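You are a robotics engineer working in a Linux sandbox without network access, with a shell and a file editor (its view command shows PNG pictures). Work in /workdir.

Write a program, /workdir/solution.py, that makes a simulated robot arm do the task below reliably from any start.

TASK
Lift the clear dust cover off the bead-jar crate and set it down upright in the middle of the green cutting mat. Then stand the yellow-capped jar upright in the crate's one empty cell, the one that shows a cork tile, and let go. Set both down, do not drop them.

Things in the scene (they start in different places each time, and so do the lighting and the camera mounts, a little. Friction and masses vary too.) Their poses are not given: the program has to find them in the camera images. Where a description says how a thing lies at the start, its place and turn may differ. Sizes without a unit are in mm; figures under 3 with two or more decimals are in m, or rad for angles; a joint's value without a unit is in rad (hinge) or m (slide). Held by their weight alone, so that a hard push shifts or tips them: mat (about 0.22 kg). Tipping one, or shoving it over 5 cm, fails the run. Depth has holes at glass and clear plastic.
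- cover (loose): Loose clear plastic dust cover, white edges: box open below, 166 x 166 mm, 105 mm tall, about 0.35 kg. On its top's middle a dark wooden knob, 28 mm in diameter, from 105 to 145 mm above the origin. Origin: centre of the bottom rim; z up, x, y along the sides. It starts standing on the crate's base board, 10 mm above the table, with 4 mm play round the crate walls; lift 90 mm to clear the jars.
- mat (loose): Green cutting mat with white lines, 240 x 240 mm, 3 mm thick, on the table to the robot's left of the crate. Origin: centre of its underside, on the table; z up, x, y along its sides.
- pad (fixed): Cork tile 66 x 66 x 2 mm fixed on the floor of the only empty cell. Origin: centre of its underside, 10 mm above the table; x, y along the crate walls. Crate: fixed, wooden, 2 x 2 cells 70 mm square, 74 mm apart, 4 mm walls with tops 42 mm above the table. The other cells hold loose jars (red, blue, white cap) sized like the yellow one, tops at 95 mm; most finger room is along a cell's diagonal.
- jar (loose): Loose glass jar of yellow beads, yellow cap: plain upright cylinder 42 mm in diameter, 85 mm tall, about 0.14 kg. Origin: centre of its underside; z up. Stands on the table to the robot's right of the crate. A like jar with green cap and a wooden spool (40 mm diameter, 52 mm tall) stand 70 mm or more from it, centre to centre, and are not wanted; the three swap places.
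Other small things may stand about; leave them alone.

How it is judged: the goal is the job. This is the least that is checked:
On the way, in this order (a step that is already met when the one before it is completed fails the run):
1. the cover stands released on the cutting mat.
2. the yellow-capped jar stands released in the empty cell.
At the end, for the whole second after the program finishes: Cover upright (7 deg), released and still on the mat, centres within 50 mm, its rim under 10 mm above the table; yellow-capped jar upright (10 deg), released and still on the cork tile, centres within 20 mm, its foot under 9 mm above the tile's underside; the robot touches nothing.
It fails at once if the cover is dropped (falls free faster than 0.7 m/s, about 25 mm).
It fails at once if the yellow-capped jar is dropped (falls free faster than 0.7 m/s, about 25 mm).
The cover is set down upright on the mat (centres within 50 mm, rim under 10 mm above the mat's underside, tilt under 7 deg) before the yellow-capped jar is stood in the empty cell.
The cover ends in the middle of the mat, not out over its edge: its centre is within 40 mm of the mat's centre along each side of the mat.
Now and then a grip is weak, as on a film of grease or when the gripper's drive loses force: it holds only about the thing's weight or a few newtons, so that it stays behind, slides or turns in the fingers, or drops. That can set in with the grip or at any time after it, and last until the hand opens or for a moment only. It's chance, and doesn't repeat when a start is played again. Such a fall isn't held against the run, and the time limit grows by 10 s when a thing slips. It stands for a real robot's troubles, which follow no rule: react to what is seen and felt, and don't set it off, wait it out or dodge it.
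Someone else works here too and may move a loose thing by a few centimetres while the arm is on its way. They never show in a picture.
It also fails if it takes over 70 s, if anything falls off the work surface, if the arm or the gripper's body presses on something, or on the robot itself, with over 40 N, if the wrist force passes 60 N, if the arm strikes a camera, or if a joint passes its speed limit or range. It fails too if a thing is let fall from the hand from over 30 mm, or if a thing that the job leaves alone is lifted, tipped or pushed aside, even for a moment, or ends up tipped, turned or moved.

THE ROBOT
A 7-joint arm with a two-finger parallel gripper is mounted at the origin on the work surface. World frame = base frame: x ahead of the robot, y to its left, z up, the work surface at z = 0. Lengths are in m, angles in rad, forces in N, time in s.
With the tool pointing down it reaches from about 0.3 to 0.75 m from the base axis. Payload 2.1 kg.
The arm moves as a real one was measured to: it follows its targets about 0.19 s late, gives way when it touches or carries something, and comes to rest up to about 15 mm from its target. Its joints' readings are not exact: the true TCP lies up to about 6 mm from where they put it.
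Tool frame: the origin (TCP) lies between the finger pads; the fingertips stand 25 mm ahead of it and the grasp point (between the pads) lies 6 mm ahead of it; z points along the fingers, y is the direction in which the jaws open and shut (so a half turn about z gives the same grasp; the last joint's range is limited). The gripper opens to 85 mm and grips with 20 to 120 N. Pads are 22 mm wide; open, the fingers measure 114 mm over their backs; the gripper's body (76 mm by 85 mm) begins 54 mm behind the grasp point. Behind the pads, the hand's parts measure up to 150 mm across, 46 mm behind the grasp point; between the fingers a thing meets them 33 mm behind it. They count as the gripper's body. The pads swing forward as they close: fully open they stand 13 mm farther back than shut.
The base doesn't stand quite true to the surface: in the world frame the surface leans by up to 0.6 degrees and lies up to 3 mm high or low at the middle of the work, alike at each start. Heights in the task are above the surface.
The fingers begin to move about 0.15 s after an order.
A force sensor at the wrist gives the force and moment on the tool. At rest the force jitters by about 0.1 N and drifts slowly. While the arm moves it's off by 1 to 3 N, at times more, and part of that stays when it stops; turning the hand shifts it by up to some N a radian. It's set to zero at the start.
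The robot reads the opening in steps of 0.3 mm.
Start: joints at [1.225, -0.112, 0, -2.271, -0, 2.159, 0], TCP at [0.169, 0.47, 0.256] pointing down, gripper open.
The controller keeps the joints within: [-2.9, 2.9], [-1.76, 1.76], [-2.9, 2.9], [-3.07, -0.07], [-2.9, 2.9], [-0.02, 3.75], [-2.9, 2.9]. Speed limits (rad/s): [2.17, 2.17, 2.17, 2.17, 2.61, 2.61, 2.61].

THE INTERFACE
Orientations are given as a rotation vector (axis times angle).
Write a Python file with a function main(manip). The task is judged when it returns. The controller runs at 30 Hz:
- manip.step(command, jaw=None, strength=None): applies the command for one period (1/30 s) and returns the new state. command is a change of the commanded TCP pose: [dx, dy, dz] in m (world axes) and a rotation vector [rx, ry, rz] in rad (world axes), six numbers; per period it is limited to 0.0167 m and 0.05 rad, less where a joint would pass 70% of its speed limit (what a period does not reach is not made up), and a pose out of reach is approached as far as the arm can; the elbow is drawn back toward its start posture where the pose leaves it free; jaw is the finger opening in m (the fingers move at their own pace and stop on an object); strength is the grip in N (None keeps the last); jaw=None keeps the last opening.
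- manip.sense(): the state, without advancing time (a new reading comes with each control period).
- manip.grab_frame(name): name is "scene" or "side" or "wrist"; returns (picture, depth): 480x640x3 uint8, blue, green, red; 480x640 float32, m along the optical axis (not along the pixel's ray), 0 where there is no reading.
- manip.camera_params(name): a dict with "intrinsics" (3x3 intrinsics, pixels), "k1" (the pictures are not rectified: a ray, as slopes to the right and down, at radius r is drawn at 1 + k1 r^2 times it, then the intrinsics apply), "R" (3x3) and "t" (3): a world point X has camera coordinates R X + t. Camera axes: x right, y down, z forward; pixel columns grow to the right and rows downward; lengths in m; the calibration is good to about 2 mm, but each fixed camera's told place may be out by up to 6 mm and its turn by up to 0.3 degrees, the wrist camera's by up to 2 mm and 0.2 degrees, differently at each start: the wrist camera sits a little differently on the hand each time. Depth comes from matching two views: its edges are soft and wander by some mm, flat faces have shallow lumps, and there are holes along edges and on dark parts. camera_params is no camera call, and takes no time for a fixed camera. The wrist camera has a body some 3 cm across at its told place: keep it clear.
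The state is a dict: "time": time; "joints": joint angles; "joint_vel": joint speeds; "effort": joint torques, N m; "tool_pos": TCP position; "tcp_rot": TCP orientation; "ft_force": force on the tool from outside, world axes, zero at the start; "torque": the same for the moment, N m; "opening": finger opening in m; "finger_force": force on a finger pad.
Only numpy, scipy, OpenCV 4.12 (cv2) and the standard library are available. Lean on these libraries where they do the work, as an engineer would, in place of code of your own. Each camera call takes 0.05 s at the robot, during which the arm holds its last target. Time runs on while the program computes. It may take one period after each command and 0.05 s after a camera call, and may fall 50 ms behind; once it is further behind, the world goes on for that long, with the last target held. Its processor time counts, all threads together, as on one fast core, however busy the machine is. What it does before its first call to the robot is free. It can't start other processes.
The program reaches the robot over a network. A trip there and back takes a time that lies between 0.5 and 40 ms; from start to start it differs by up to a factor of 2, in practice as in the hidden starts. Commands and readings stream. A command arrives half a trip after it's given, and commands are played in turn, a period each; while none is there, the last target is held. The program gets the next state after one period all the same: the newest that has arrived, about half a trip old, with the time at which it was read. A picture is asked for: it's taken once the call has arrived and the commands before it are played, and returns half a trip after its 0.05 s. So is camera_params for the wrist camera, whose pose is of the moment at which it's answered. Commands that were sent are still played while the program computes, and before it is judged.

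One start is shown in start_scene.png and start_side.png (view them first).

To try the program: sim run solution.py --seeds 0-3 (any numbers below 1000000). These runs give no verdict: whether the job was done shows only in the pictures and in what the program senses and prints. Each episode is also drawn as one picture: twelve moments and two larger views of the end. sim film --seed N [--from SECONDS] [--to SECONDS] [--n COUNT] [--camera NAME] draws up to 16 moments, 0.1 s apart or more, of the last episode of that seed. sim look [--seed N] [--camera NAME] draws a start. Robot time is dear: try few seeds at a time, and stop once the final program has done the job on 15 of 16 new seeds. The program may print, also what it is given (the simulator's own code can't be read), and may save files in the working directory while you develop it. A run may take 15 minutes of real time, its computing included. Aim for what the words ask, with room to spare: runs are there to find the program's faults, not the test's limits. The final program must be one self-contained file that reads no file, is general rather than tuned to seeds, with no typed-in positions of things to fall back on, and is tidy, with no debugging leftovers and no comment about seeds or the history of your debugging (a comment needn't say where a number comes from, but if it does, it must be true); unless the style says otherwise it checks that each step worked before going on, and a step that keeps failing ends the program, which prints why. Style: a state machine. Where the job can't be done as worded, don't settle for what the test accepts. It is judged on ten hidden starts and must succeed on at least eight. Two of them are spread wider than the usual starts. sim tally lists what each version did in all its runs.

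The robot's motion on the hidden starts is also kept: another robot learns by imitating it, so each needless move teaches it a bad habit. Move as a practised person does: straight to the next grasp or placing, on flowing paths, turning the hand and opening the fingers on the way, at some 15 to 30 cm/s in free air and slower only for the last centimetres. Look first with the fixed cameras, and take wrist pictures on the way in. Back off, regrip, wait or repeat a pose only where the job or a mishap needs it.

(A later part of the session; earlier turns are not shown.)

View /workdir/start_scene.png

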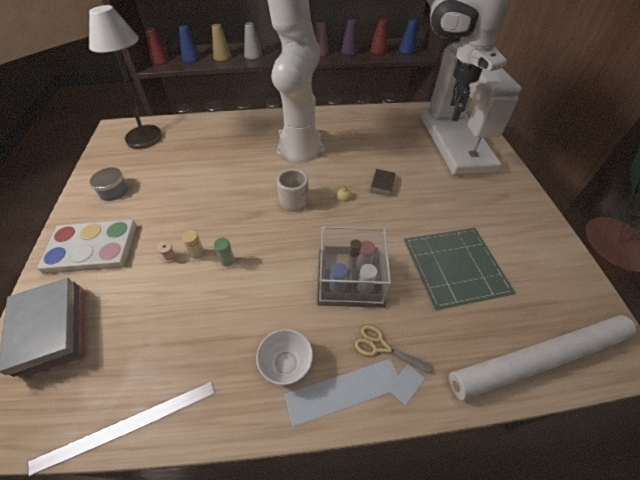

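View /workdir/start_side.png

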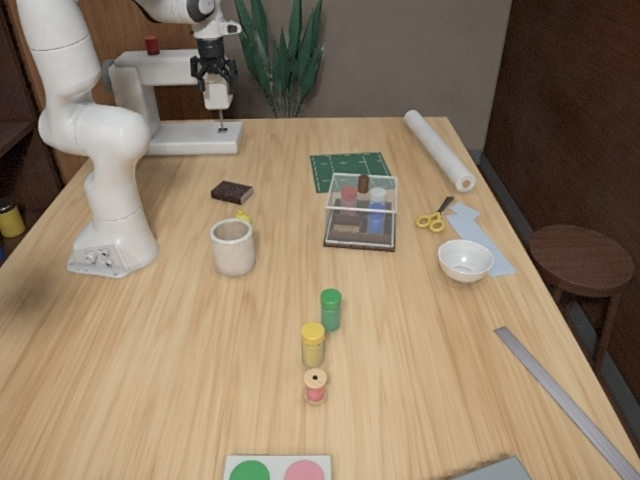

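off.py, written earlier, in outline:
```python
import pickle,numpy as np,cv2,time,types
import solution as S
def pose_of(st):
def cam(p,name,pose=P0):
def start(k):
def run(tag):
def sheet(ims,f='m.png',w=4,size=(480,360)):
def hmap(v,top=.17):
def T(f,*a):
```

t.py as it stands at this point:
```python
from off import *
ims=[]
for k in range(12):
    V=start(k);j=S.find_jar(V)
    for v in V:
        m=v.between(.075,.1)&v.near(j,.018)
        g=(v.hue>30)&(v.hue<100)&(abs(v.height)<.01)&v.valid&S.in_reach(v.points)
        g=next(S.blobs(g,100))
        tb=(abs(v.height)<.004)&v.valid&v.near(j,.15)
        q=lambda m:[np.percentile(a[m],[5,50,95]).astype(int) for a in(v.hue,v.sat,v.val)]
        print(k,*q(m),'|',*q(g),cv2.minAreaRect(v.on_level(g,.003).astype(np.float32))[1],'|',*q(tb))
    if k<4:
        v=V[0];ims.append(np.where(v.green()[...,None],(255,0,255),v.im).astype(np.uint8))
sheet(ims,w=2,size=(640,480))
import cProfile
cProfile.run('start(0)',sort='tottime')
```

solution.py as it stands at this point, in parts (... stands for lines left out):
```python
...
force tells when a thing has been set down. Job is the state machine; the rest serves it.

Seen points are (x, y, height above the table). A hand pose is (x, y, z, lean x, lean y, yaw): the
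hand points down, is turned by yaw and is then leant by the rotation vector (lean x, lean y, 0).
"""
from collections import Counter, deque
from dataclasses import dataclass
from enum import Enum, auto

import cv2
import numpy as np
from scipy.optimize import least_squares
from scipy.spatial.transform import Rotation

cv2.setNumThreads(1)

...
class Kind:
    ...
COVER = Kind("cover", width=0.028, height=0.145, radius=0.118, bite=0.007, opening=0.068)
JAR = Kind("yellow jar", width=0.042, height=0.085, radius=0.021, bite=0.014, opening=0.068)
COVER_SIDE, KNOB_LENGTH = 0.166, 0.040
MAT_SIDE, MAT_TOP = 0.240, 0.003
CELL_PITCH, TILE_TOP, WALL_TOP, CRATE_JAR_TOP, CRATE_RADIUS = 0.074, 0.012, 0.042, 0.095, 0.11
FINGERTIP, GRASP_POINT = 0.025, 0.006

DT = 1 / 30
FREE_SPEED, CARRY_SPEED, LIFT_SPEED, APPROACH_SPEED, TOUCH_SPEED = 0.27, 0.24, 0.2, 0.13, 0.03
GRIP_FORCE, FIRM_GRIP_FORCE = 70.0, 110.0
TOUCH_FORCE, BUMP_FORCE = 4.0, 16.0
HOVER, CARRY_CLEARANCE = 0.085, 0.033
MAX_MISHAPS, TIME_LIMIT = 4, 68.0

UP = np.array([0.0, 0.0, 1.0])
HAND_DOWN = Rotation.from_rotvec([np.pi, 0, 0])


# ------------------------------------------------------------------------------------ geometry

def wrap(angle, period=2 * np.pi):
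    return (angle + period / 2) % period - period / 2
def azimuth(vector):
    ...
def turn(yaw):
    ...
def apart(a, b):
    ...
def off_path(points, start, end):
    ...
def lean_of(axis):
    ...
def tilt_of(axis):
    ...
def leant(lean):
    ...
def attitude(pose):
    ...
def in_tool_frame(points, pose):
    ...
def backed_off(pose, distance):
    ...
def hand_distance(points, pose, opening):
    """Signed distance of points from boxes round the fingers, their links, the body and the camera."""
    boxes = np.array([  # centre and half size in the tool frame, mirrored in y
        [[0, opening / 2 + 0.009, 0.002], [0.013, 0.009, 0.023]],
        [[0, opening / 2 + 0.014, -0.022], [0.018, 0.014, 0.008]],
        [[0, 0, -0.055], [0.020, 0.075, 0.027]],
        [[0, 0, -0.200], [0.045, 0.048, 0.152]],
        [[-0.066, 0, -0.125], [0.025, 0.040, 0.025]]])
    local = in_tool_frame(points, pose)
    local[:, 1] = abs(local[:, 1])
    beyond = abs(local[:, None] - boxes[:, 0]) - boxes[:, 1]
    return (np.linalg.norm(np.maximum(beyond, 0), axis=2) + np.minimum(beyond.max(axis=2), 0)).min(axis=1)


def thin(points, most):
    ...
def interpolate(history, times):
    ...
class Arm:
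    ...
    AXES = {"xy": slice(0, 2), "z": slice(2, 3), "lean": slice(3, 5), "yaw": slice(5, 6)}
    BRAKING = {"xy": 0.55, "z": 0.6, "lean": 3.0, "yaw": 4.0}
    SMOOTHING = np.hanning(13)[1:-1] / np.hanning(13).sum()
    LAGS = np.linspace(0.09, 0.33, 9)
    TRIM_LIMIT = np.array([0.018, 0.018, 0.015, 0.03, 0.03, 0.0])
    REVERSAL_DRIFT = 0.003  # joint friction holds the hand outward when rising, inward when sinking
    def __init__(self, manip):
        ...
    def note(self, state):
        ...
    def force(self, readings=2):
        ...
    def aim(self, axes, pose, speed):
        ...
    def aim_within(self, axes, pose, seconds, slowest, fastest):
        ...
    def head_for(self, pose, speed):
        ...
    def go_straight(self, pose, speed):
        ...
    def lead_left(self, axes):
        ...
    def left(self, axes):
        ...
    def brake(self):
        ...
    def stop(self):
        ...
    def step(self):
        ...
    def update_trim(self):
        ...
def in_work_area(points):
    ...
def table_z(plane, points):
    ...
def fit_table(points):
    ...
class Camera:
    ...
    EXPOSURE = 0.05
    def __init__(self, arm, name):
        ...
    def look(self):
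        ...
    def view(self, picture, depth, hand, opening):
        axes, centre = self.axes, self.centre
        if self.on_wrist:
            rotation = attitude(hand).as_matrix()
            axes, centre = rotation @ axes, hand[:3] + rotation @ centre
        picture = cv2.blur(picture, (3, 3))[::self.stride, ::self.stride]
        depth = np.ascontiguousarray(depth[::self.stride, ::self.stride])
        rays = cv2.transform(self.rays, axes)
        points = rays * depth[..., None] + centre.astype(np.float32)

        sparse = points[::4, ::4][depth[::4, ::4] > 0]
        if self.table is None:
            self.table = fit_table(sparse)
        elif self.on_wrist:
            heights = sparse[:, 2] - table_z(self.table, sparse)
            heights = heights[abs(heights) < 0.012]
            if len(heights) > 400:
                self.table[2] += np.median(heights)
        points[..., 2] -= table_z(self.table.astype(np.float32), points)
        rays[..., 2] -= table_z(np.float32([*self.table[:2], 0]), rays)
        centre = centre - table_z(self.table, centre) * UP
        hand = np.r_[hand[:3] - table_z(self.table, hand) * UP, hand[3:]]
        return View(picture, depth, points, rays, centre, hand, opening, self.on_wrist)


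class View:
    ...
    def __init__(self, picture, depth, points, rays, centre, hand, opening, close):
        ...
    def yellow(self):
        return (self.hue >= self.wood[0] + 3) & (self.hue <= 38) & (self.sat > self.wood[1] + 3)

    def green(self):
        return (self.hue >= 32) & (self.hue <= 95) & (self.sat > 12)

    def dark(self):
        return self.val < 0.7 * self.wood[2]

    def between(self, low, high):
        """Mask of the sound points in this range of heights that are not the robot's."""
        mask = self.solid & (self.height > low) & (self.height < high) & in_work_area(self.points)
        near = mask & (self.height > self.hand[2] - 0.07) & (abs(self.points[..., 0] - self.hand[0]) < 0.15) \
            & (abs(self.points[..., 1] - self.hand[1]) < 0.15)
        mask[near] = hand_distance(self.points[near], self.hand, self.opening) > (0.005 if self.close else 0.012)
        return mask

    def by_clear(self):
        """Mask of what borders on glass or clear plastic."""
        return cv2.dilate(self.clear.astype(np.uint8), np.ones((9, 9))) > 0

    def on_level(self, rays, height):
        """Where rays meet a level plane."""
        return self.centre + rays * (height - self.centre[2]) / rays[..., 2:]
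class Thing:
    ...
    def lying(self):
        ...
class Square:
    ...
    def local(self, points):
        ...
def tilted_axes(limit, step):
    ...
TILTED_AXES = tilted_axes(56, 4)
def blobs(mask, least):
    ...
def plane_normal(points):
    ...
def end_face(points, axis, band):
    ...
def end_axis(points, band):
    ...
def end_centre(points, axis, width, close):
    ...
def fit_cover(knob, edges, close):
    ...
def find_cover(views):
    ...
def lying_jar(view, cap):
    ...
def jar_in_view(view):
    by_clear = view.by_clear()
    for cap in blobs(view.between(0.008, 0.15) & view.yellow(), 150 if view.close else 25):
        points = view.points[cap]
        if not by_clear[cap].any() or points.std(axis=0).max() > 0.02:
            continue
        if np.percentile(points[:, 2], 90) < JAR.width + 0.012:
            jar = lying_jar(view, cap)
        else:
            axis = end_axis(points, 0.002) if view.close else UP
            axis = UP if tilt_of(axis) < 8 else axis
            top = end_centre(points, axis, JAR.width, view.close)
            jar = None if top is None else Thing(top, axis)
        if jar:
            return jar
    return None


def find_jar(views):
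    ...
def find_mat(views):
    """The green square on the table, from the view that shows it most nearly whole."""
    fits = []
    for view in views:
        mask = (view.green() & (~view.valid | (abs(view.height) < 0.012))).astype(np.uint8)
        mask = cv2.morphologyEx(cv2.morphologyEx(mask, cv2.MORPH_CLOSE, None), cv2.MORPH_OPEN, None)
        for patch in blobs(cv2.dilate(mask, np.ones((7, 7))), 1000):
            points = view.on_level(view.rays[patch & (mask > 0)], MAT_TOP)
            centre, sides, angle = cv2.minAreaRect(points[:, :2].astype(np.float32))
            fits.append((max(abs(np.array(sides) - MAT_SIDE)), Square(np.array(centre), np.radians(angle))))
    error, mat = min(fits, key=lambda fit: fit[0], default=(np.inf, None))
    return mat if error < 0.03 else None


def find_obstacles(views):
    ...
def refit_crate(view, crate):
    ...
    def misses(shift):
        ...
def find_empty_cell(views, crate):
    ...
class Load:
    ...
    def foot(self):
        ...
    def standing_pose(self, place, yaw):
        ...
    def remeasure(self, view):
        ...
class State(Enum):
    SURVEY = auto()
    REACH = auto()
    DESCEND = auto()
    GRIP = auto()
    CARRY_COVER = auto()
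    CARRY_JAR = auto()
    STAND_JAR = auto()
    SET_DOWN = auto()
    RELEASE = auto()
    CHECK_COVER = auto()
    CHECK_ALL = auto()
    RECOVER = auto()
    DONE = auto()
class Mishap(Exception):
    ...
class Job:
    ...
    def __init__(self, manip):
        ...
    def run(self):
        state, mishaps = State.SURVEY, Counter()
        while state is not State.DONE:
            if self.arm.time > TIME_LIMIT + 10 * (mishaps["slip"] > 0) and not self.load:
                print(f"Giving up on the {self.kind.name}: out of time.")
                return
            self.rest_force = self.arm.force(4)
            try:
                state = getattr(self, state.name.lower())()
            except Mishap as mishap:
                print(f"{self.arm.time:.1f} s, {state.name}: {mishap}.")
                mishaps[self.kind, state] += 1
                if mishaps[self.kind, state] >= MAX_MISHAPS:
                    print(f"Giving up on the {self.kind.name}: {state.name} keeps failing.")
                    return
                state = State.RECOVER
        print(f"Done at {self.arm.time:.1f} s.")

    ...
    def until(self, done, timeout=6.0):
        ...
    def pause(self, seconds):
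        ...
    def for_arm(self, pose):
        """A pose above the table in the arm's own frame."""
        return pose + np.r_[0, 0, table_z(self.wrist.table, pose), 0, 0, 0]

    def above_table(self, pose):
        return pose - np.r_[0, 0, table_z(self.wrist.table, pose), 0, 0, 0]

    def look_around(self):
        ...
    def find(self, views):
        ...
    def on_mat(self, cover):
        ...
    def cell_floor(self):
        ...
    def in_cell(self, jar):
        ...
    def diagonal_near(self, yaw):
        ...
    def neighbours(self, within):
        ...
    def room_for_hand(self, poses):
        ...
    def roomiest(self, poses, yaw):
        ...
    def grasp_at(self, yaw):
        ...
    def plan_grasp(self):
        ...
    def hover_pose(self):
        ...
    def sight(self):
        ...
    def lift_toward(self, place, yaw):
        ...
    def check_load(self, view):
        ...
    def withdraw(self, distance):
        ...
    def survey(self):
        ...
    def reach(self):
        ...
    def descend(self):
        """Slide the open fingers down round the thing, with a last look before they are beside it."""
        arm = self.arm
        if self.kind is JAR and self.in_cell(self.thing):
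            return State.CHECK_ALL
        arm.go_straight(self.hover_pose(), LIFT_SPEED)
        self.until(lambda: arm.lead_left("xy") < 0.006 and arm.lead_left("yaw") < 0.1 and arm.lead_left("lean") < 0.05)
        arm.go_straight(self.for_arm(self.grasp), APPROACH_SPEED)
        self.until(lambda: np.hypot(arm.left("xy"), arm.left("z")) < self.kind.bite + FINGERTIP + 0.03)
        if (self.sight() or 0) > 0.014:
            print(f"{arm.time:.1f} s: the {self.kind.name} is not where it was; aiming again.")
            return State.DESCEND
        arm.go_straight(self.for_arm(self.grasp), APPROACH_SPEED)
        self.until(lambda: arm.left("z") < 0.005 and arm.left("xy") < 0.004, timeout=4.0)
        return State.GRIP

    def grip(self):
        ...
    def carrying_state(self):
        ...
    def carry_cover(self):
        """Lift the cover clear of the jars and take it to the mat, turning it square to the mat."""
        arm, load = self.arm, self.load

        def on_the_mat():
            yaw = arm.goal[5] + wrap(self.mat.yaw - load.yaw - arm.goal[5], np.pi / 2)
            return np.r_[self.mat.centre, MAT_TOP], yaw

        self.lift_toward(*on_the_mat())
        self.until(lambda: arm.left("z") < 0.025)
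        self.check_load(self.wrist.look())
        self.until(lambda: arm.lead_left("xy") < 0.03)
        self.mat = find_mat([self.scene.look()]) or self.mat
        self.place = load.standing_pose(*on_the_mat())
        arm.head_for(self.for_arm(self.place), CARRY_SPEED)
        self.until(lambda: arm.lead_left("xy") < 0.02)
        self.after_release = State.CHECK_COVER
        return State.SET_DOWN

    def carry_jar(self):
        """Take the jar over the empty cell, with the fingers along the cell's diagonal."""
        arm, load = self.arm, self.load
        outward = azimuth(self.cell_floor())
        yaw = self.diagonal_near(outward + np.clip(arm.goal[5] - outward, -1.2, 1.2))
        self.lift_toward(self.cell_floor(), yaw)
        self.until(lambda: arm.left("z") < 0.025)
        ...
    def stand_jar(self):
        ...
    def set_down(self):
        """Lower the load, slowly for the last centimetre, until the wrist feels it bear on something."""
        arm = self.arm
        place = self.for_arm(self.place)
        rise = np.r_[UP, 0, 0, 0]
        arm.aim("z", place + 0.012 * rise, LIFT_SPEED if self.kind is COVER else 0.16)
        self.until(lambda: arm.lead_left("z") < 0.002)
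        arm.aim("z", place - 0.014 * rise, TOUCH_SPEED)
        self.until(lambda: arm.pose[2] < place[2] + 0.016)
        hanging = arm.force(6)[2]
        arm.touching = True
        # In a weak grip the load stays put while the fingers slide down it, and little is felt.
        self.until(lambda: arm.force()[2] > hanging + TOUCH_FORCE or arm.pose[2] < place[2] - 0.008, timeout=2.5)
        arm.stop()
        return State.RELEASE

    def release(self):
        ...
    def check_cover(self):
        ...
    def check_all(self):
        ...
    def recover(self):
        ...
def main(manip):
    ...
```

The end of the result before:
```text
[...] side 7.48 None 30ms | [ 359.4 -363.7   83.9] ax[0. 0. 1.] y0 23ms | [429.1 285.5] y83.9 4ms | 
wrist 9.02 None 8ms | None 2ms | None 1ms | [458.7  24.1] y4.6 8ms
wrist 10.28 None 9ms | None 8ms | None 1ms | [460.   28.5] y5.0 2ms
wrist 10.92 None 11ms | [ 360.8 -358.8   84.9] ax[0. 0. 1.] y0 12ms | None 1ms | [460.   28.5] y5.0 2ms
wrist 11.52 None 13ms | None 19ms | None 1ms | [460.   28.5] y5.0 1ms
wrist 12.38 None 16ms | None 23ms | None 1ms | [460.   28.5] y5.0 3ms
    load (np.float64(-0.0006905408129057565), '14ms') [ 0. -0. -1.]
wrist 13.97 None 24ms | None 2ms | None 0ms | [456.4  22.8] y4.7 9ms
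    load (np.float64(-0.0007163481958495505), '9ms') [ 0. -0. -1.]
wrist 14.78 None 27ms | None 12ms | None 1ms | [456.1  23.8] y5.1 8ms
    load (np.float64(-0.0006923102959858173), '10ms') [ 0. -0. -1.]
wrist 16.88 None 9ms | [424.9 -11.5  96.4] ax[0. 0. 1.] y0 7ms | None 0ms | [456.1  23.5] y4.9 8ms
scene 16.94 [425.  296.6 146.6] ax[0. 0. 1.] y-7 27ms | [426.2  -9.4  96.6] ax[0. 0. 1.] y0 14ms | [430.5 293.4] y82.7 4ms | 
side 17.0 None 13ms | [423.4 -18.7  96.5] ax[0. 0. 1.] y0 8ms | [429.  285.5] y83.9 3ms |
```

```bash
cd /workdir; cat > t.py <<'E'
from off import *
log,V=run(3079);ims=[]
for v in V:
    if v.close and 10<v.t<12 or v.t>16.5 and v.close:
        m=v.between(.008,.15);a=cv2.resize(v.im,(320,240));a[m&v.yellow()]=(255,0,255);ims+=[a]
        m&=v.hue>17;print(v.wood,[np.percentile(x[m],[2,20,50,98]) for x in (v.hue,v.sat,v.val)])
sheet(ims)
E
python3 t.py
```

View /workdir/m.png

```text
[np.float64(15.0), np.float64(93.0), np.float64(155.0)] [array([19., 23., 26., 26.]), array([ 82.,  97., 111., 173.]), array([102.  , 121.  , 178.  , 189.88])]
[np.float64(15.0), np.float64(93.0), np.float64(151.0)] [array([19., 26., 26., 26.]), array([112., 118., 125., 162.]), array([104., 170., 173., 177.])]
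[np.float64(15.0), np.float64(94.0), np.float64(161.0)] [array([19., 25., 26., 26.]), array([ 77.,  98., 116., 165.]), array([105., 159., 183., 197.])]
[np.float64(15.0), np.float64(91.0), np.float64(199.0)] [array([ 22.,  26.,  26., 112.]), array([  8.,   9., 128., 152.]), array([121., 179., 216., 222.])]
```

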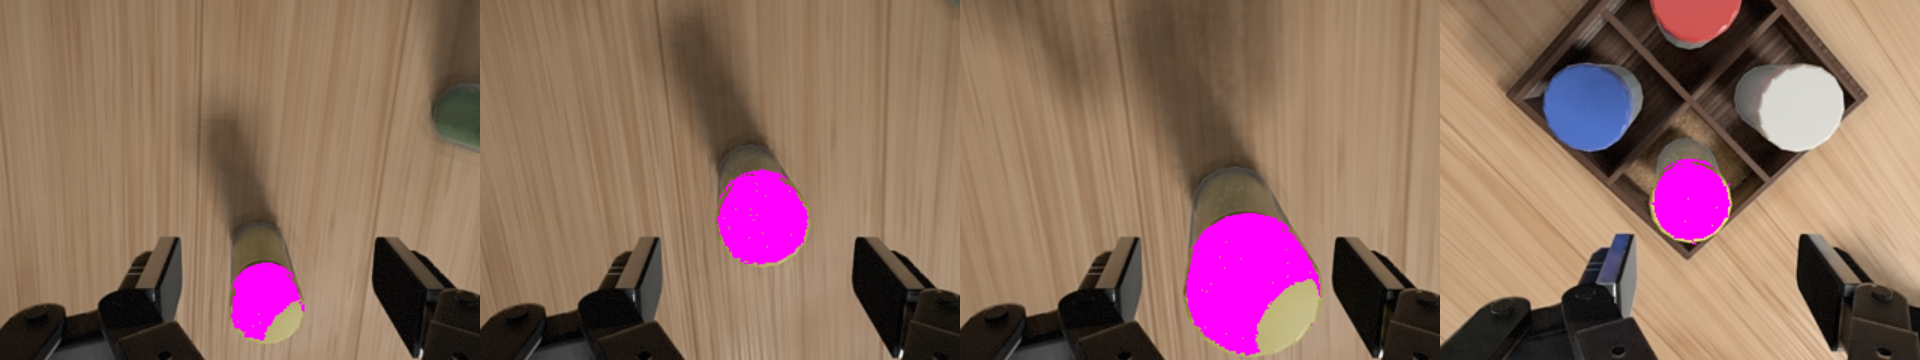

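```bash
cd /workdir; python3 - <<'E'
s=open('solution.py').read()
def rep(a,b):
    global s
    assert s.count(a)==1,(a,s.count(a)); s=s.replace(a,b)
rep("(self.sat > self.wood[1] + 3)","(self.sat > 0.6 * self.wood[1])")
rep('''    def between(self, low, high):
        """Mask of the sound points in this range of heights that are not the robot's."""
        mask = self.solid & (self.height > low) & (self.height < high) & in_work_area(self.points)
        near = mask & (self.height > self.hand[2] - 0.07) & (abs(self.points[..., 0] - self.hand[0]) < 0.15) \\
            & (abs(self.points[..., 1] - self.hand[1]) < 0.15)
        mask[near] = hand_distance(self.points[near], self.hand, self.opening) > (0.005 if self.close else 0.012)
        return mask

    def by_clear(self):
''','''    @cached_property
    def things(self):
        """Mask of the sound points that belong to neither the table nor the hand."""
        mask = self.solid & (self.height > 0.008) & (self.height < 0.24)
        points = self.points[mask]
        keep = in_work_area(points)
        near = keep & (apart(points, self.hand) < 0.2) & (points[:, 2] > self.hand[2] - 0.06)
        keep[near] = hand_distance(points[near], self.hand, self.opening) > (0.005 if self.close else 0.012)
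        mask[mask] = keep
        return mask

    def between(self, low, high):
        return self.things & (self.height > low) & (self.height < high)

    def by_clear(self):
''')
rep("from enum import Enum, auto\n","from enum import Enum, auto\nfrom functools import cached_property\n")
rep('''    beyond = abs(local[:, None] - boxes[:, 0]) - boxes[:, 1]
    return (np.linalg.norm(np.maximum(beyond, 0), axis=2) + np.minimum(beyond.max(axis=2), 0)).min(axis=1)
''','''    beyond = abs(np.ascontiguousarray(local.T) - boxes[:, 0, :, None]) - boxes[:, 1, :, None]
    return (np.linalg.norm(np.maximum(beyond, 0), axis=1) + np.minimum(beyond.max(axis=1), 0)).min(axis=0)
''')
rep('''            axis = end_axis(points, 0.002) if view.close else UP
''','''            # Glare can bleach part of the cap, so take all points round the yellow ones.
            around = view.points[view.things]
            points = around[np.linalg.norm(around - points.mean(axis=0), axis=1) < 0.033]
            axis = end_axis(points, 0.002) if view.close else UP
''')
rep('''    """The green square on the table, from the view that shows it most nearly whole."""''','''    """The green square on the table, from the views that show it most nearly whole."""''')
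rep('''    return mat if error < 0.03 else None
''','''    if error > 0.03:
        return None
    return Square(np.mean([fit.centre for miss, fit in fits if miss < error + 0.008], axis=0), mat.yaw)
''')
rep('''TIME_LIMIT + 10 * (mishaps["slip"] > 0)''','TIME_LIMIT')
open('solution.py','w').write(s)
s=open('rec.txt').read()
a=s.index('    r=Rec()');b=s.index('    try:')
s=s[:a]+'''    r=Rec(); view=Camera.view
    def view2(self,p,d,h,o):
        v=view(self,p,d,h,o); r.pics.append((self.name,self.arm.time,(p,d),self.table.copy(),h,o)); return v
    Camera.view=view2
    def traced(f,name):
        def g(self):
            r.job=self; r.state=name; r.t0=self.arm.time
            print('%.2f'%self.arm.time,name,np.round(self.arm.pose*[1e3,1e3,1e3,57,57,57]),'' if name not in('descend','reach','grip') else (np.round(self.thing.top*1e3),np.round(self.thing.axis,2)))
            return f(self)
        return g
    for st in State:
        n=st.name.lower()
        if hasattr(Job,n): setattr(Job,n,traced(getattr(Job,n),n))
'''+s[b:]
s=s.replace("    tag=","    j=r.job;V=[j.side.look(),j.scene.look()];c=find_cover(V);y=find_jar([j.wrist.look()]) or find_jar(V)\n    print('END cover',c and np.round(j.mat.local(c.top)*1e3),'jar',y and j.cell is not None and np.round((y.top-j.cell_floor())*1e3))\n    tag=")
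open('rec.txt','w').write(s)
E
python3 off.py | cut -c1-190| sed -n '1,4p;14,40p'; cat solution.py rec.txt > dev.py; sim run dev.py --seeds 1-3
```

```text
0 93ms [456.2  23.6 153.9] ax[0. 0. 1.] y6 52ms | [ 360.2 -358.7   84.1] ax[0. 0. 1.] y0 47ms | [428.6 290.7] y83.3 25ms 17ms [True, True] [True, True]
1 77ms [611.9  12.  153.4] ax[0. 0. 1.] y-9 56ms | [ 382.3 -443.8   84.2] ax[0. 0. 1.] y0 47ms | [582.  300.8] y84.1 24ms 15ms [True, True] [True, True]
2 69ms [ 468.9 -125.6  153.6] ax[0. 0. 1.] y-2 43ms | [ 566.7 -340.7   83.9] ax[0. 0. 1.] y0 46ms | [479.1 234. ] y6.2 24ms 14ms [True, True] [True, True]
3 64ms [528.8 -76.  154.3] ax[0. 0. 1.] y-8 50ms | [ 549.1 -327.3   84.1] ax[0. 0. 1.] y0 24ms | [533.6 239.3] y1.3 14ms 9ms [True, True] [True, True]
side 0.13 [456.8  17.6 152.6] ax[0. 0. 1.] y14 11ms | [ 359.  -363.3   84.2] ax[0. 0. 1.] y0 8ms | [429.1 287.4] y83.3 7ms | 
wrist 2.23 None 13ms | None 1ms | None 7ms | [460.   28.5] y5.0 0ms
wrist 2.86 [460.1  27.7 153. ] ax[0. 0. 1.] y5 32ms | None 1ms | None 1ms | [460.   28.5] y5.0 4ms
wrist 3.39 [460.3  28.5 153. ] ax[0. 0. 1.] y5 39ms | None 1ms | None 1ms | [460.   28.5] y5.0 4ms
wrist 4.42 None 18ms | None 4ms | None 0ms | [460.   28.5] y5.0 0ms
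    load (np.float64(0.00025497337804381015), '1ms') [ 0. -0. -1.]
scene 5.33 None 24ms | [ 360.4 -354.2   84.1] ax[0. 0. 1.] y0 18ms | [429.6 292.9] y83.5 9ms | 
wrist 6.15 None 25ms | None 1ms | [435.8 290.7] y83.2 13ms | [457.4  27.8] y4.4 16ms
    load (np.float64(0.0002345929148259568), '6ms') [ 0. -0. -1.]
scene 7.42 [424.9 295.8 145.9] ax[0. 0. 1.] y-6 57ms | [ 360.2 -354.6   83.4] ax[0. 0. 1.] y0 29ms | [430.7 293.5] y82.9 9ms | 
side 7.48 None 29ms | [ 359.4 -363.7   83.9] ax[0. 0. 1.] y0 17ms | [429.1 285.5] y83.9 10ms | 
wrist 9.02 None 9ms | None 1ms | None 2ms | [458.7  24.1] y4.6 7ms
wrist 10.28 None 5ms | [ 360.2 -358.2   85.4] ax[0. 0. 1.] y0 7ms | None 1ms | [460.   28.5] y5.0 0ms
wrist 10.92 None 5ms | [ 360.8 -358.8   84.9] ax[0. 0. 1.] y0 8ms | None 1ms | [460.   28.5] y5.0 0ms
wrist 11.52 None 7ms | [ 362.1 -358.5   85. ] ax[0. 0. 1.] y0 10ms | None 1ms | [460.   28.5] y5.0 0ms
wrist 12.38 None 8ms | None 10ms | None 1ms | [460.   28.5] y5.0 0ms
    load (np.float64(-0.0006905408129057565), '11ms') [ 0. -0. -1.]
wrist 13.97 None 14ms | None 1ms | None 0ms | [456.4  22.8] y4.7 7ms
    load (np.float64(-0.0007163481958495505), '10ms') [ 0. -0. -1.]
wrist 14.78 None 19ms | None 10ms | None 1ms | [456.1  23.8] y5.1 7ms
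    load (np.float64(-0.0006923102959858173), '11ms') [ 0. -0. -1.]
wrist 16.88 None 6ms | [424.9 -11.5  96.4] ax[0. 0. 1.] y0 8ms | None 1ms | [456.1  23.5] y4.9 7ms
scene 16.94 [425.  296.6 146.6] ax[0. 0. 1.] y-7 31ms | [426.2  -9.4  96.6] ax[0. 0. 1.] y0 15ms | [430.5 293.4] y82.7 4ms | 
side 17.0 None 13ms | [422.7 -15.7  96.8] ax[0. 0. 1.] y0 9ms | [429.  285.5] y83.9 4ms | 
seed 1: ran (19.5 s, 0.19 s of it while the program computed)
  peaks (forces smoothed over 0.04 s; joint_speed as a share of its limit): {'wrist_N': 6.65, 'joint_speed': 0.25}
  printed:
    0.00 survey [170. 471. 257.   0.  -0.  70.] 
    0.12 reach [170. 471. 257.   0.  -0.  70.] (array([ 469., -126.,  154.]), array([0., 0., 1.]))
    2.92 descend [447. -99. 236.  -0.  -0. -11.] (array([ 468., -126.,  155.]), array([0., 0., 1.]))
    3.98 grip [ 469. -125.  159.   -0.    1.  -15.] (array([ 468., -124.,  154.]), array([0., 0., 1.]))
    4.45 carry_cover [ 469. -125.  156.   -0.    0.  -15.] 
    6.61 set_down [468. 151. 270.  -1.  -1.  -6.] 
    8.14 release [484. 240. 148.   0.   1.  -6.] 
    8.43 check_cover [484. 240. 148.   0.   1.  -7.] 
    8.93 reach [488. 240. 167.  -0.   0.  -7.] (array([ 566., -341.,   84.]), array([0., 0., 1.]))
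    11.36 descend [ 555. -309.  175.   -1.   -1.  -54.] (array([ 563., -343.,   85.]), array([0., 0., 1.]))
    12.53 grip [ 565. -343.   84.    0.    1.  -57.] (array([ 563., -342.,   85.]), array([0., 0., 1.]))
    12.89 carry_jar [ 567. -343.   81.    1.    0.  -57.] 
    14.94 set_down [ 511. -107.  207.    1.    1.  -46.] 
    16.61 release [508. -93.  91.   0.   0. -46.] 
    16.88 check_all [508. -93.  91.  -0.   0. -46.] 
    Done at 17.9 s.
    END cover [ 4. -1.] jar [-0. -5. 84.]
    tag 6209
seed 2: ran (21.18 s, 0.23 s of it while the program computed)
  peaks (forces smoothed over 0.04 s; joint_speed as a share of its limit): {'wrist_N': 5.85, 'joint_speed': 0.3}; upsets: ['mat was moved 19 mm at 6.8 s']
  printed:
    0.00 survey [170. 471. 257.   0.  -0.  70.] 
    0.13 reach [170. 471. 257.   0.  -0.  70.] (array([612.,  12., 155.]), array([0., 0., 1.]))
    2.84 descend [588.  28. 235.  -0.  -2.   4.] (array([613.,   8., 154.]), array([0., 0., 1.]))
    3.91 grip [615.   8. 158.  -0.   1.   1.] (array([612.,   8., 154.]), array([0., 0., 1.]))
    4.38 carry_cover [615.   9. 153.   0.   1.   1.] 
    6.23 set_down [582. 219. 266.   1.  -0.   7.] 
    7.77 release [589. 299. 146.  -0.   1.   6.] 
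    8.04 check_cover [589. 299. 146.  -0.   0.   6.] 
    8.53 reach [594. 300. 164.   0.  -0.   6.] (array([ 382., -444.,   84.]), array([0., 0., 1.]))
    11.79 descend [ 378. -435.  167.   -2.   -1.  -55.] (array([ 378., -452.,   85.]), array([0., 0., 1.]))
    12.96 grip [ 379. -450.   84.    0.    1.  -56.] (array([ 378., -451.,   85.]), array([0., 0., 1.]))
    13.32 carry_jar [ 380. -452.   80.    1.   -0.  -56.] 
    16.65 set_down [570.  43. 209.   0.  -1. -55.] 
    18.32 release [585.  44.  90.  -0.   0. -55.] 
    18.58 check_all [586.  44.  90.  -1.   0. -55.] 
    Done at 19.6 s.
    END cover [ 7. 16.] jar [ 3. -5. 85.]
    tag 5179
seed 3: ran (19.17 s, 0.15 s of it while the program computed)
  peaks (forces smoothed over 0.04 s; joint_speed as a share of its limit): {'wrist_N': 7.34, 'joint_speed': 0.31}; upsets: ['mat was moved 25 mm at 1.5 s']
  printed:
    0.00 survey [170. 471. 257.   0.  -0.  70.] 
    0.13 reach [170. 471. 257.   0.  -0.  70.] (array([529., -76., 154.]), array([0., 0., 1.]))
    2.83 descend [505. -53. 236.  -0.  -1.  -5.] (array([527., -74., 155.]), array([0., 0., 1.]))
    3.89 grip [530. -76. 160.  -0.   1.  -8.] (array([529., -76., 155.]), array([0., 0., 1.]))
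    4.36 carry_cover [531. -76. 156.   0.   0.  -8.] 
    6.45 set_down [524. 181. 265.   1.  -1.   2.] 
    7.82 release [526. 263. 148.  -0.   1.   1.] 
    8.11 check_cover [526. 263. 148.  -0.   0.   1.] 
    8.61 reach [530. 264. 166.  -0.  -0.   1.] (array([ 549., -327.,   84.]), array([0., 0., 1.]))
    11.07 descend [ 540. -297.  177.   -1.   -0.   34.] (array([ 547., -324.,   85.]), array([0., 0., 1.]))
    12.23 grip [ 547. -327.   85.    0.    1.   37.] (array([ 548., -328.,   85.]), array([0., 0., 1.]))
    12.60 carry_jar [ 549. -327.   82.    1.    0.   37.] 
    14.57 set_down [ 494. -122.  205.    1.    1.   38.] 
    16.20 release [ 488. -108.   92.    0.    0.   37.] 
    16.50 check_all [ 489. -108.   93.   -0.    0.   37.] 
    Done at 17.5 s.
    END cover [3. 1.] jar [ 1. -2. 85.]
    tag 4060
seed 1 drawn, picture: /workdir/pics/film_17_1.png
seed 2 drawn, picture: /workdir/pics/film_17_2.png
seed 3 drawn, picture: /workdir/pics/film_17_3.png
3 run
```

```bash
cd /workdir; cat > ed.py <<'E'
s=open('/workdir/solution.py').read()
def rep(a,b):
    global s
    assert s.count(a)==1,(a,s.count(a)); s=s.replace(a,b)
def save(): open('/workdir/solution.py','w').write(s)
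E
python3 - <<'E'
from ed import *
rep('''        self.until(lambda: arm.left("z") < 0.005 and arm.left("xy") < 0.004, timeout=4.0)
        return State.GRIP
''','''        self.until(lambda: arm.left("z") < 0.012, timeout=4.0)
        if (self.sight() or 0) > 0.012:
            raise Mishap(f"the {self.kind.name} is not between the fingers")
        self.until(lambda: arm.left("z") < 0.005 and arm.left("xy") < 0.004, timeout=4.0)
        return State.GRIP
''')
rep('with a last look before they are beside it."""','looking again on the way and before they close."""')
rep('''        self.until(lambda: arm.lead_left("xy") < 0.03)
        self.mat = find_mat([self.scene.look()]) or self.mat
        self.place = load.standing_pose(*on_the_mat())
        arm.head_for(self.for_arm(self.place), CARRY_SPEED)
        self.until(lambda: arm.lead_left("xy") < 0.02)
''','''        self.until(lambda: arm.lead_left("xy") < 0.03)
        self.mat = find_mat([self.scene.look()]) or self.mat
        self.place = load.standing_pose(*on_the_mat())
        arm.head_for(self.for_arm(self.place), CARRY_SPEED)
        self.until(lambda: arm.lead_left("xy") < 0.02)
        # The mat may still be moved, so look once more on the way down.
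        arm.aim("z", self.for_arm(self.place) + SLOW_ZONE * RISE, LIFT_SPEED)
        self.until(lambda: arm.left("z") < 0.045)
        aimed_at = self.mat.centre
        self.mat = find_mat([self.scene.look()]) or self.mat
        if apart(self.mat.centre, aimed_at) > 0.008:
            self.place = load.standing_pose(*on_the_mat())
            arm.head_for(self.for_arm(self.place), APPROACH_SPEED)
            self.until(lambda: arm.left("xy") < 0.015)
''')
rep('''        rise = np.r_[UP, 0, 0, 0]
        arm.aim("z", place + 0.012 * rise, LIFT_SPEED if self.kind is COVER else 0.16)
''','''        arm.aim("z", place + SLOW_ZONE * RISE, LOWER_SPEED)
''')
rep('place - 0.014 * rise','place - 0.014 * RISE')
rep('place[2] + 0.016','place[2] + SLOW_ZONE + 0.004')
rep('FREE_SPEED, CARRY_SPEED, LIFT_SPEED, APPROACH_SPEED, TOUCH_SPEED = 0.27, 0.24, 0.2, 0.13, 0.03','FREE_SPEED, CARRY_SPEED, LIFT_SPEED = 0.27, 0.24, 0.20\nLOWER_SPEED, APPROACH_SPEED, TOUCH_SPEED = 0.16, 0.13, 0.03')
rep('HOVER, CARRY_CLEARANCE = 0.085, 0.033','HOVER, CARRY_CLEARANCE, SLOW_ZONE = 0.085, 0.033, 0.012')
rep('HAND_DOWN = ','RISE = np.r_[UP, 0, 0, 0]\nHAND_DOWN = ')
rep('pose + np.r_[0, 0, table_z(self.wrist.table, pose), 0, 0, 0]','pose + table_z(self.wrist.table, pose) * RISE')
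rep('pose - np.r_[0, 0, table_z(self.wrist.table, pose), 0, 0, 0]','pose - table_z(self.wrist.table, pose) * RISE')
rep('np.r_[hand[:3] - table_z(self.table, hand) * UP, hand[3:]]','hand - table_z(self.table, hand) * RISE')
save()
E
cat > mk.sh <<'E'
#!/bin/bash
# mk.sh state delay duration
cat solution.py rec.txt > dev.py
[ -n "$1" ] && cat >> dev.py <<X
def HOOK(r,c,jaw,st):
    t=r.job.arm.time
    if not hasattr(r,'f') and r.state=='$1' and t>r.t0+$2: r.f=t
    if hasattr(r,'f') and t<r.f+$3 and jaw==0: jaw=r.job.kind.width+0.008
    return c,jaw,st
X
true
E
chmod +x mk.sh; ./mk.sh carry_cover 1.1 0.3; sim run dev.py --seeds 4
```

```text
seed 4: ran (23.65 s, 0.23 s of it while the program computed)
  peaks (forces smoothed over 0.04 s; joint_speed as a share of its limit): {'wrist_N': 6.57, 'joint_speed': 0.29}
  printed:
    0.00 survey [170. 471. 257.   0.  -0.  70.] 
    0.13 reach [170. 471. 257.   0.  -0.  70.] (array([508., 102., 153.]), array([0., 0., 1.]))
    2.33 descend [483. 117. 239.  -0.  -0.  15.] (array([511., 105., 155.]), array([0., 0., 1.]))
    3.43 grip [514. 105. 159.  -0.   0.  11.] (array([511., 106., 154.]), array([0., 0., 1.]))
    3.90 carry_cover [513. 105. 154.  -0.   0.  11.] 
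    5.6 s, CARRY_COVER: the cover slipped from the fingers.
    5.63 recover [505. 280. 275.   2.  -1.  14.] 
    6.17 survey [510. 371. 272.   1.  -1.  14.] 
    6.29 reach [514. 371. 271.   1.  -0.  14.] (array([491., 243., 167.]), array([-0.07,  0.26,  0.96]))
    7.11 descend [508. 290. 249. -13.  -3.  14.] (array([494., 246., 164.]), array([-0.07,  0.26,  0.96]))
    8.31 grip [492. 243. 171. -15.  -4.  13.] (array([494., 247., 164.]), array([-0.07,  0.26,  0.96]))
    8.78 carry_cover [493. 243. 169. -15.  -4.  13.] 
    11.01 set_down [517. 444. 192.  -1.   0.  15.] 
    11.88 release [520. 446. 150.  -1.   0.  15.] 
    12.18 check_cover [521. 447. 150.  -1.  -0.  15.] 
    12.68 reach [525. 450. 168.  -0.  -1.  15.] (array([ 587., -183.,   84.]), array([0., 0., 1.]))
    15.30 descend [ 573. -154.  171.   -0.    1.   36.] (array([ 588., -179.,   85.]), array([0., 0., 1.]))
    16.47 grip [ 590. -183.   81.   -0.    0.   37.] (array([ 589., -181.,   85.]), array([0., 0., 1.]))
    16.83 carry_jar [ 591. -182.   77.    0.    0.   37.] 
    19.03 set_down [474.  61. 202.   0.   2.  38.] 
    20.73 release [471.  72.  88.   0.   0.  37.] 
    21.00 check_all [472.  73.  87.  -0.   0.  38.] 
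    Done at 22.0 s.
    END cover [ 1. -1.] jar [ 1. -2. 84.]
    tag 132
seed 4 drawn, picture: /workdir/pics/film_18_4.png
1 run
```

```bash
cd /workdir; sim film --seed 4 --from 5 --to 11 --n 12 --camera scene; ./mk.sh carry_jar 1.0 0.3; sim run dev.py --seeds 5-6
```

```text
picture: /workdir/pics/part_0_4.png
seed 5: stopped at 42.91 s: the program stopped with an error, or used up its computing time (42.91 s, 0.2 s of it while the program computed)
  peaks (forces smoothed over 0.04 s; joint_speed as a share of its limit): {'wrist_N': 5.81, 'joint_speed': 0.67}
  printed:
    Traceback (most recent call last):
      File "/workdir/dev.py", line 1056, in main
        pickle.dump((r.log,r.pics,r.par),open(f'data/r{tag}.pkl','wb'))
        ~~~~~~~~~~~^^^^^^^^^^^^^^^^^^^^^^^^^^^^^^^^^^^^^^^^^^^^^^^^^^^^
    OSError: [Errno 27] File too large
    0.00 survey [170. 471. 257.   0.  -0.  70.] 
    0.13 reach [170. 471. 257.   0.  -0.  70.] (array([435.,  45., 153.]), array([0., 0., 1.]))
    2.32 descend [414.  68. 239.   1.   0.  10.] (array([434.,  50., 155.]), array([0., 0., 1.]))
    3.45 grip [436.  50. 157.  -1.   0.   6.] (array([435.,  51., 154.]), array([0., 0., 1.]))
    3.92 carry_cover [436.  50. 155.  -0.   0.   6.] 
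    6.82 set_down [487. 407. 188.   0.   1.  14.] 
    7.55 release [492. 407. 149.  -0.   1.  14.] 
    7.84 check_cover [494. 408. 149.  -0.   0.  14.] 
    8.33 reach [498. 409. 166.   0.  -0.  14.] (array([ 604., -308.,   85.]), array([0., 0., 1.]))
    11.27 descend [ 590. -277.  170.   -1.   -1.   33.] (array([ 603., -308.,   85.]), array([0., 0., 1.]))
    12.40 grip [ 603. -306.   82.    0.    1.   34.] (array([ 603., -306.,   85.]), array([0., 0., 1.]))
    12.77 carry_jar [ 605. -306.   79.    1.    0.   33.] 
    14.4 s, CARRY_JAR: the yellow jar slipped from the fingers.
    14.43 recover [ 550. -170.  203.    1.    1.   34.] 
    15.36 survey [505. -93. 208.   0.   0.  34.] 
    15.48 reach [506. -93. 208.   0.   0.  34.] (array([ 649., -341.,   21.]), array([ 0.62, -0.78, -0.  ]))
    21.9 s, REACH: the arm did not get there.
    21.87 recover [ 588. -299.  158.   23.   22.  -27.] 
    22.62 survey [ 588. -303.  175.   22.   22.  -27.] 
    22.75 reach [ 588. -303.  175.   22.   22.  -27.] (array([ 649., -342.,   21.]), array([ 0.61, -0.79,  0.  ]))
    28.8 s, REACH: the arm did not get there.
    28.77 recover [ 575. -293.  159.   23.   23.  -28.] 
    29.59 survey [ 581. -306.  179.   23.   22.  -28.] 
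    29.72 reach [ 582. -306.  175.   23.   22.  -28.] (array([ 648., -341.,   21.]), array([ 0.61, -0.79, -0.  ]))
    35.7 s, REACH: the arm did not get there.
    35.73 recover [ 575. -293.  159.   23.   23.  -28.] 
    36.57 survey [ 581. -305.  179.   22.   22.  -28.] 
    36.69 reach [ 582. -305.  176.   23.   22.  -28.] (array([ 649., -342.,   21.]), array([ 0.62, -0.79, -0.  ]))
    42.7 s, REACH: the arm did not get there.
    Giving up on the yellow jar: REACH keeps failing.
    END cover [ 0. -7.] jar [ 184. -349.    9.]
    tag 26
seed 6: stopped at 58.58 s: the program stopped with an error, or used up its computing time (58.58 s, 0.21 s of it while the program computed)
  peaks (forces smoothed over 0.04 s; joint_speed as a share of its limit): {'wrist_N': 5.72, 'joint_speed': 0.64}
  printed:
    Traceback (most recent call last):
      File "/workdir/dev.py", line 1056, in main
        pickle.dump((r.log,r.pics,r.par),open(f'data/r{tag}.pkl','wb'))
        ~~~~~~~~~~~^^^^^^^^^^^^^^^^^^^^^^^^^^^^^^^^^^^^^^^^^^^^^^^^^^^^
    OSError: [Errno 27] File too large
    0.00 survey [170. 471. 257.   0.  -0.  70.] 
    0.13 reach [170. 471. 257.   0.  -0.  70.] (array([486., -35., 153.]), array([0., 0., 1.]))
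    2.78 descend [472. -27. 237.  -0.  -0.  -3.] (array([485., -35., 154.]), array([0., 0., 1.]))
    3.85 grip [486. -35. 160.  -0.   0.  -4.] (array([484., -34., 154.]), array([0., 0., 1.]))
    4.32 carry_cover [486. -35. 156.  -0.   0.  -4.] 
    7.01 set_down [441. 269. 193.   0.   1.  -1.] 
    7.78 release [442. 268. 149.   0.   1.  -1.] 
    8.05 check_cover [443. 268. 149.   0.   1.  -1.] 
    8.55 reach [447. 268. 168.   0.   0.  -1.] (array([ 442., -365.,   85.]), array([0., 0., 1.]))
    11.18 descend [ 434. -337.  177.   -0.   -0.  -47.] (array([ 438., -367.,   85.]), array([0., 0., 1.]))
    12.34 grip [ 440. -368.   85.    0.    1.  -49.] (array([ 439., -366.,   85.]), array([0., 0., 1.]))
    12.71 carry_jar [ 441. -368.   82.    0.    0.  -49.] 
    14.3 s, CARRY_JAR: the yellow jar slipped from the fingers.
    14.34 recover [ 474. -227.  207.    1.   -0.  -48.] 
    15.30 survey [ 487. -147.  210.    0.    0.  -48.] 
    15.43 reach [ 487. -147.  210.    0.    0.  -48.] (array([ 467., -414.,   21.]), array([ 0.04, -1.  ,  0.  ]))
    17.68 descend [ 479. -465.  176.   38.    1.  -81.] (array([ 460., -422.,   21.]), array([ 0.06, -1.  , -0.  ]))
    23.5 s, DESCEND: the arm did not get there.
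    23.47 recover [ 461. -358.   40.   40.    3.  -81.] 
    25.23 survey [ 469. -469.  163.   40.    1.  -80.] 
    25.36 reach [ 469. -469.  165.   40.    1.  -80.] (array([ 468., -416.,   21.]), array([ 0.05, -1.  ,  0.  ]))
    25.47 descend [ 469. -469.  165.   40.    1.  -80.] (array([ 461., -422.,   21.]), array([ 0.05, -1.  , -0.  ]))
    31.2 s, DESCEND: the arm did not get there.
    31.23 recover [ 461. -342.   40.   40.    3.  -80.] 
    32.42 survey [ 462. -442.  170.   40.    2.  -79.] 
    32.55 reach [ 463. -453.  176.   40.    2.  -79.] (array([ 470., -416.,   21.]), array([ 0.08, -1.  ,  0.  ]))
    38.6 s, REACH: the arm did not get there.
    38.58 recover [ 477. -444.  158.   40.    3.  -79.] 
    39.01 survey [ 475. -447.  167.   40.    3.  -78.] 
    39.13 reach [ 474. -451.  177.   40.    3.  -78.] (array([ 469., -416.,   21.]), array([ 0.07, -1.  ,  0.  ]))
    45.2 s, REACH: the arm did not get there.
    45.17 recover [ 476. -443.  158.   40.    3.  -80.] 
    45.62 survey [ 476. -448.  169.   39.    3.  -80.] 
    45.75 reach [ 475. -453.  178.   39.    3.  -79.] (array([ 468., -417.,   21.]), array([ 0.04, -1.  ,  0.  ]))
    51.8 s, REACH: the arm did not get there.
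    51.78 recover [ 471. -444.  159.   40.    2.  -81.] 
    52.24 survey [ 473. -451.  166.   39.    1.  -81.] 
    52.37 reach [ 473. -456.  173.   39.    1.  -81.] (array([ 469., -416.,   21.]), array([ 0.07, -1.  , -0.  ]))
    58.4 s, REACH: the arm did not get there.
    Giving up on the yellow jar: REACH keeps failing.
    END cover [ 0. -5.] jar [ -63. -422.    9.]
    tag 6774
seed 5 drawn, picture: /workdir/pics/film_20_5.png
seed 6 drawn, picture: /workdir/pics/film_20_6.png
2 run
```

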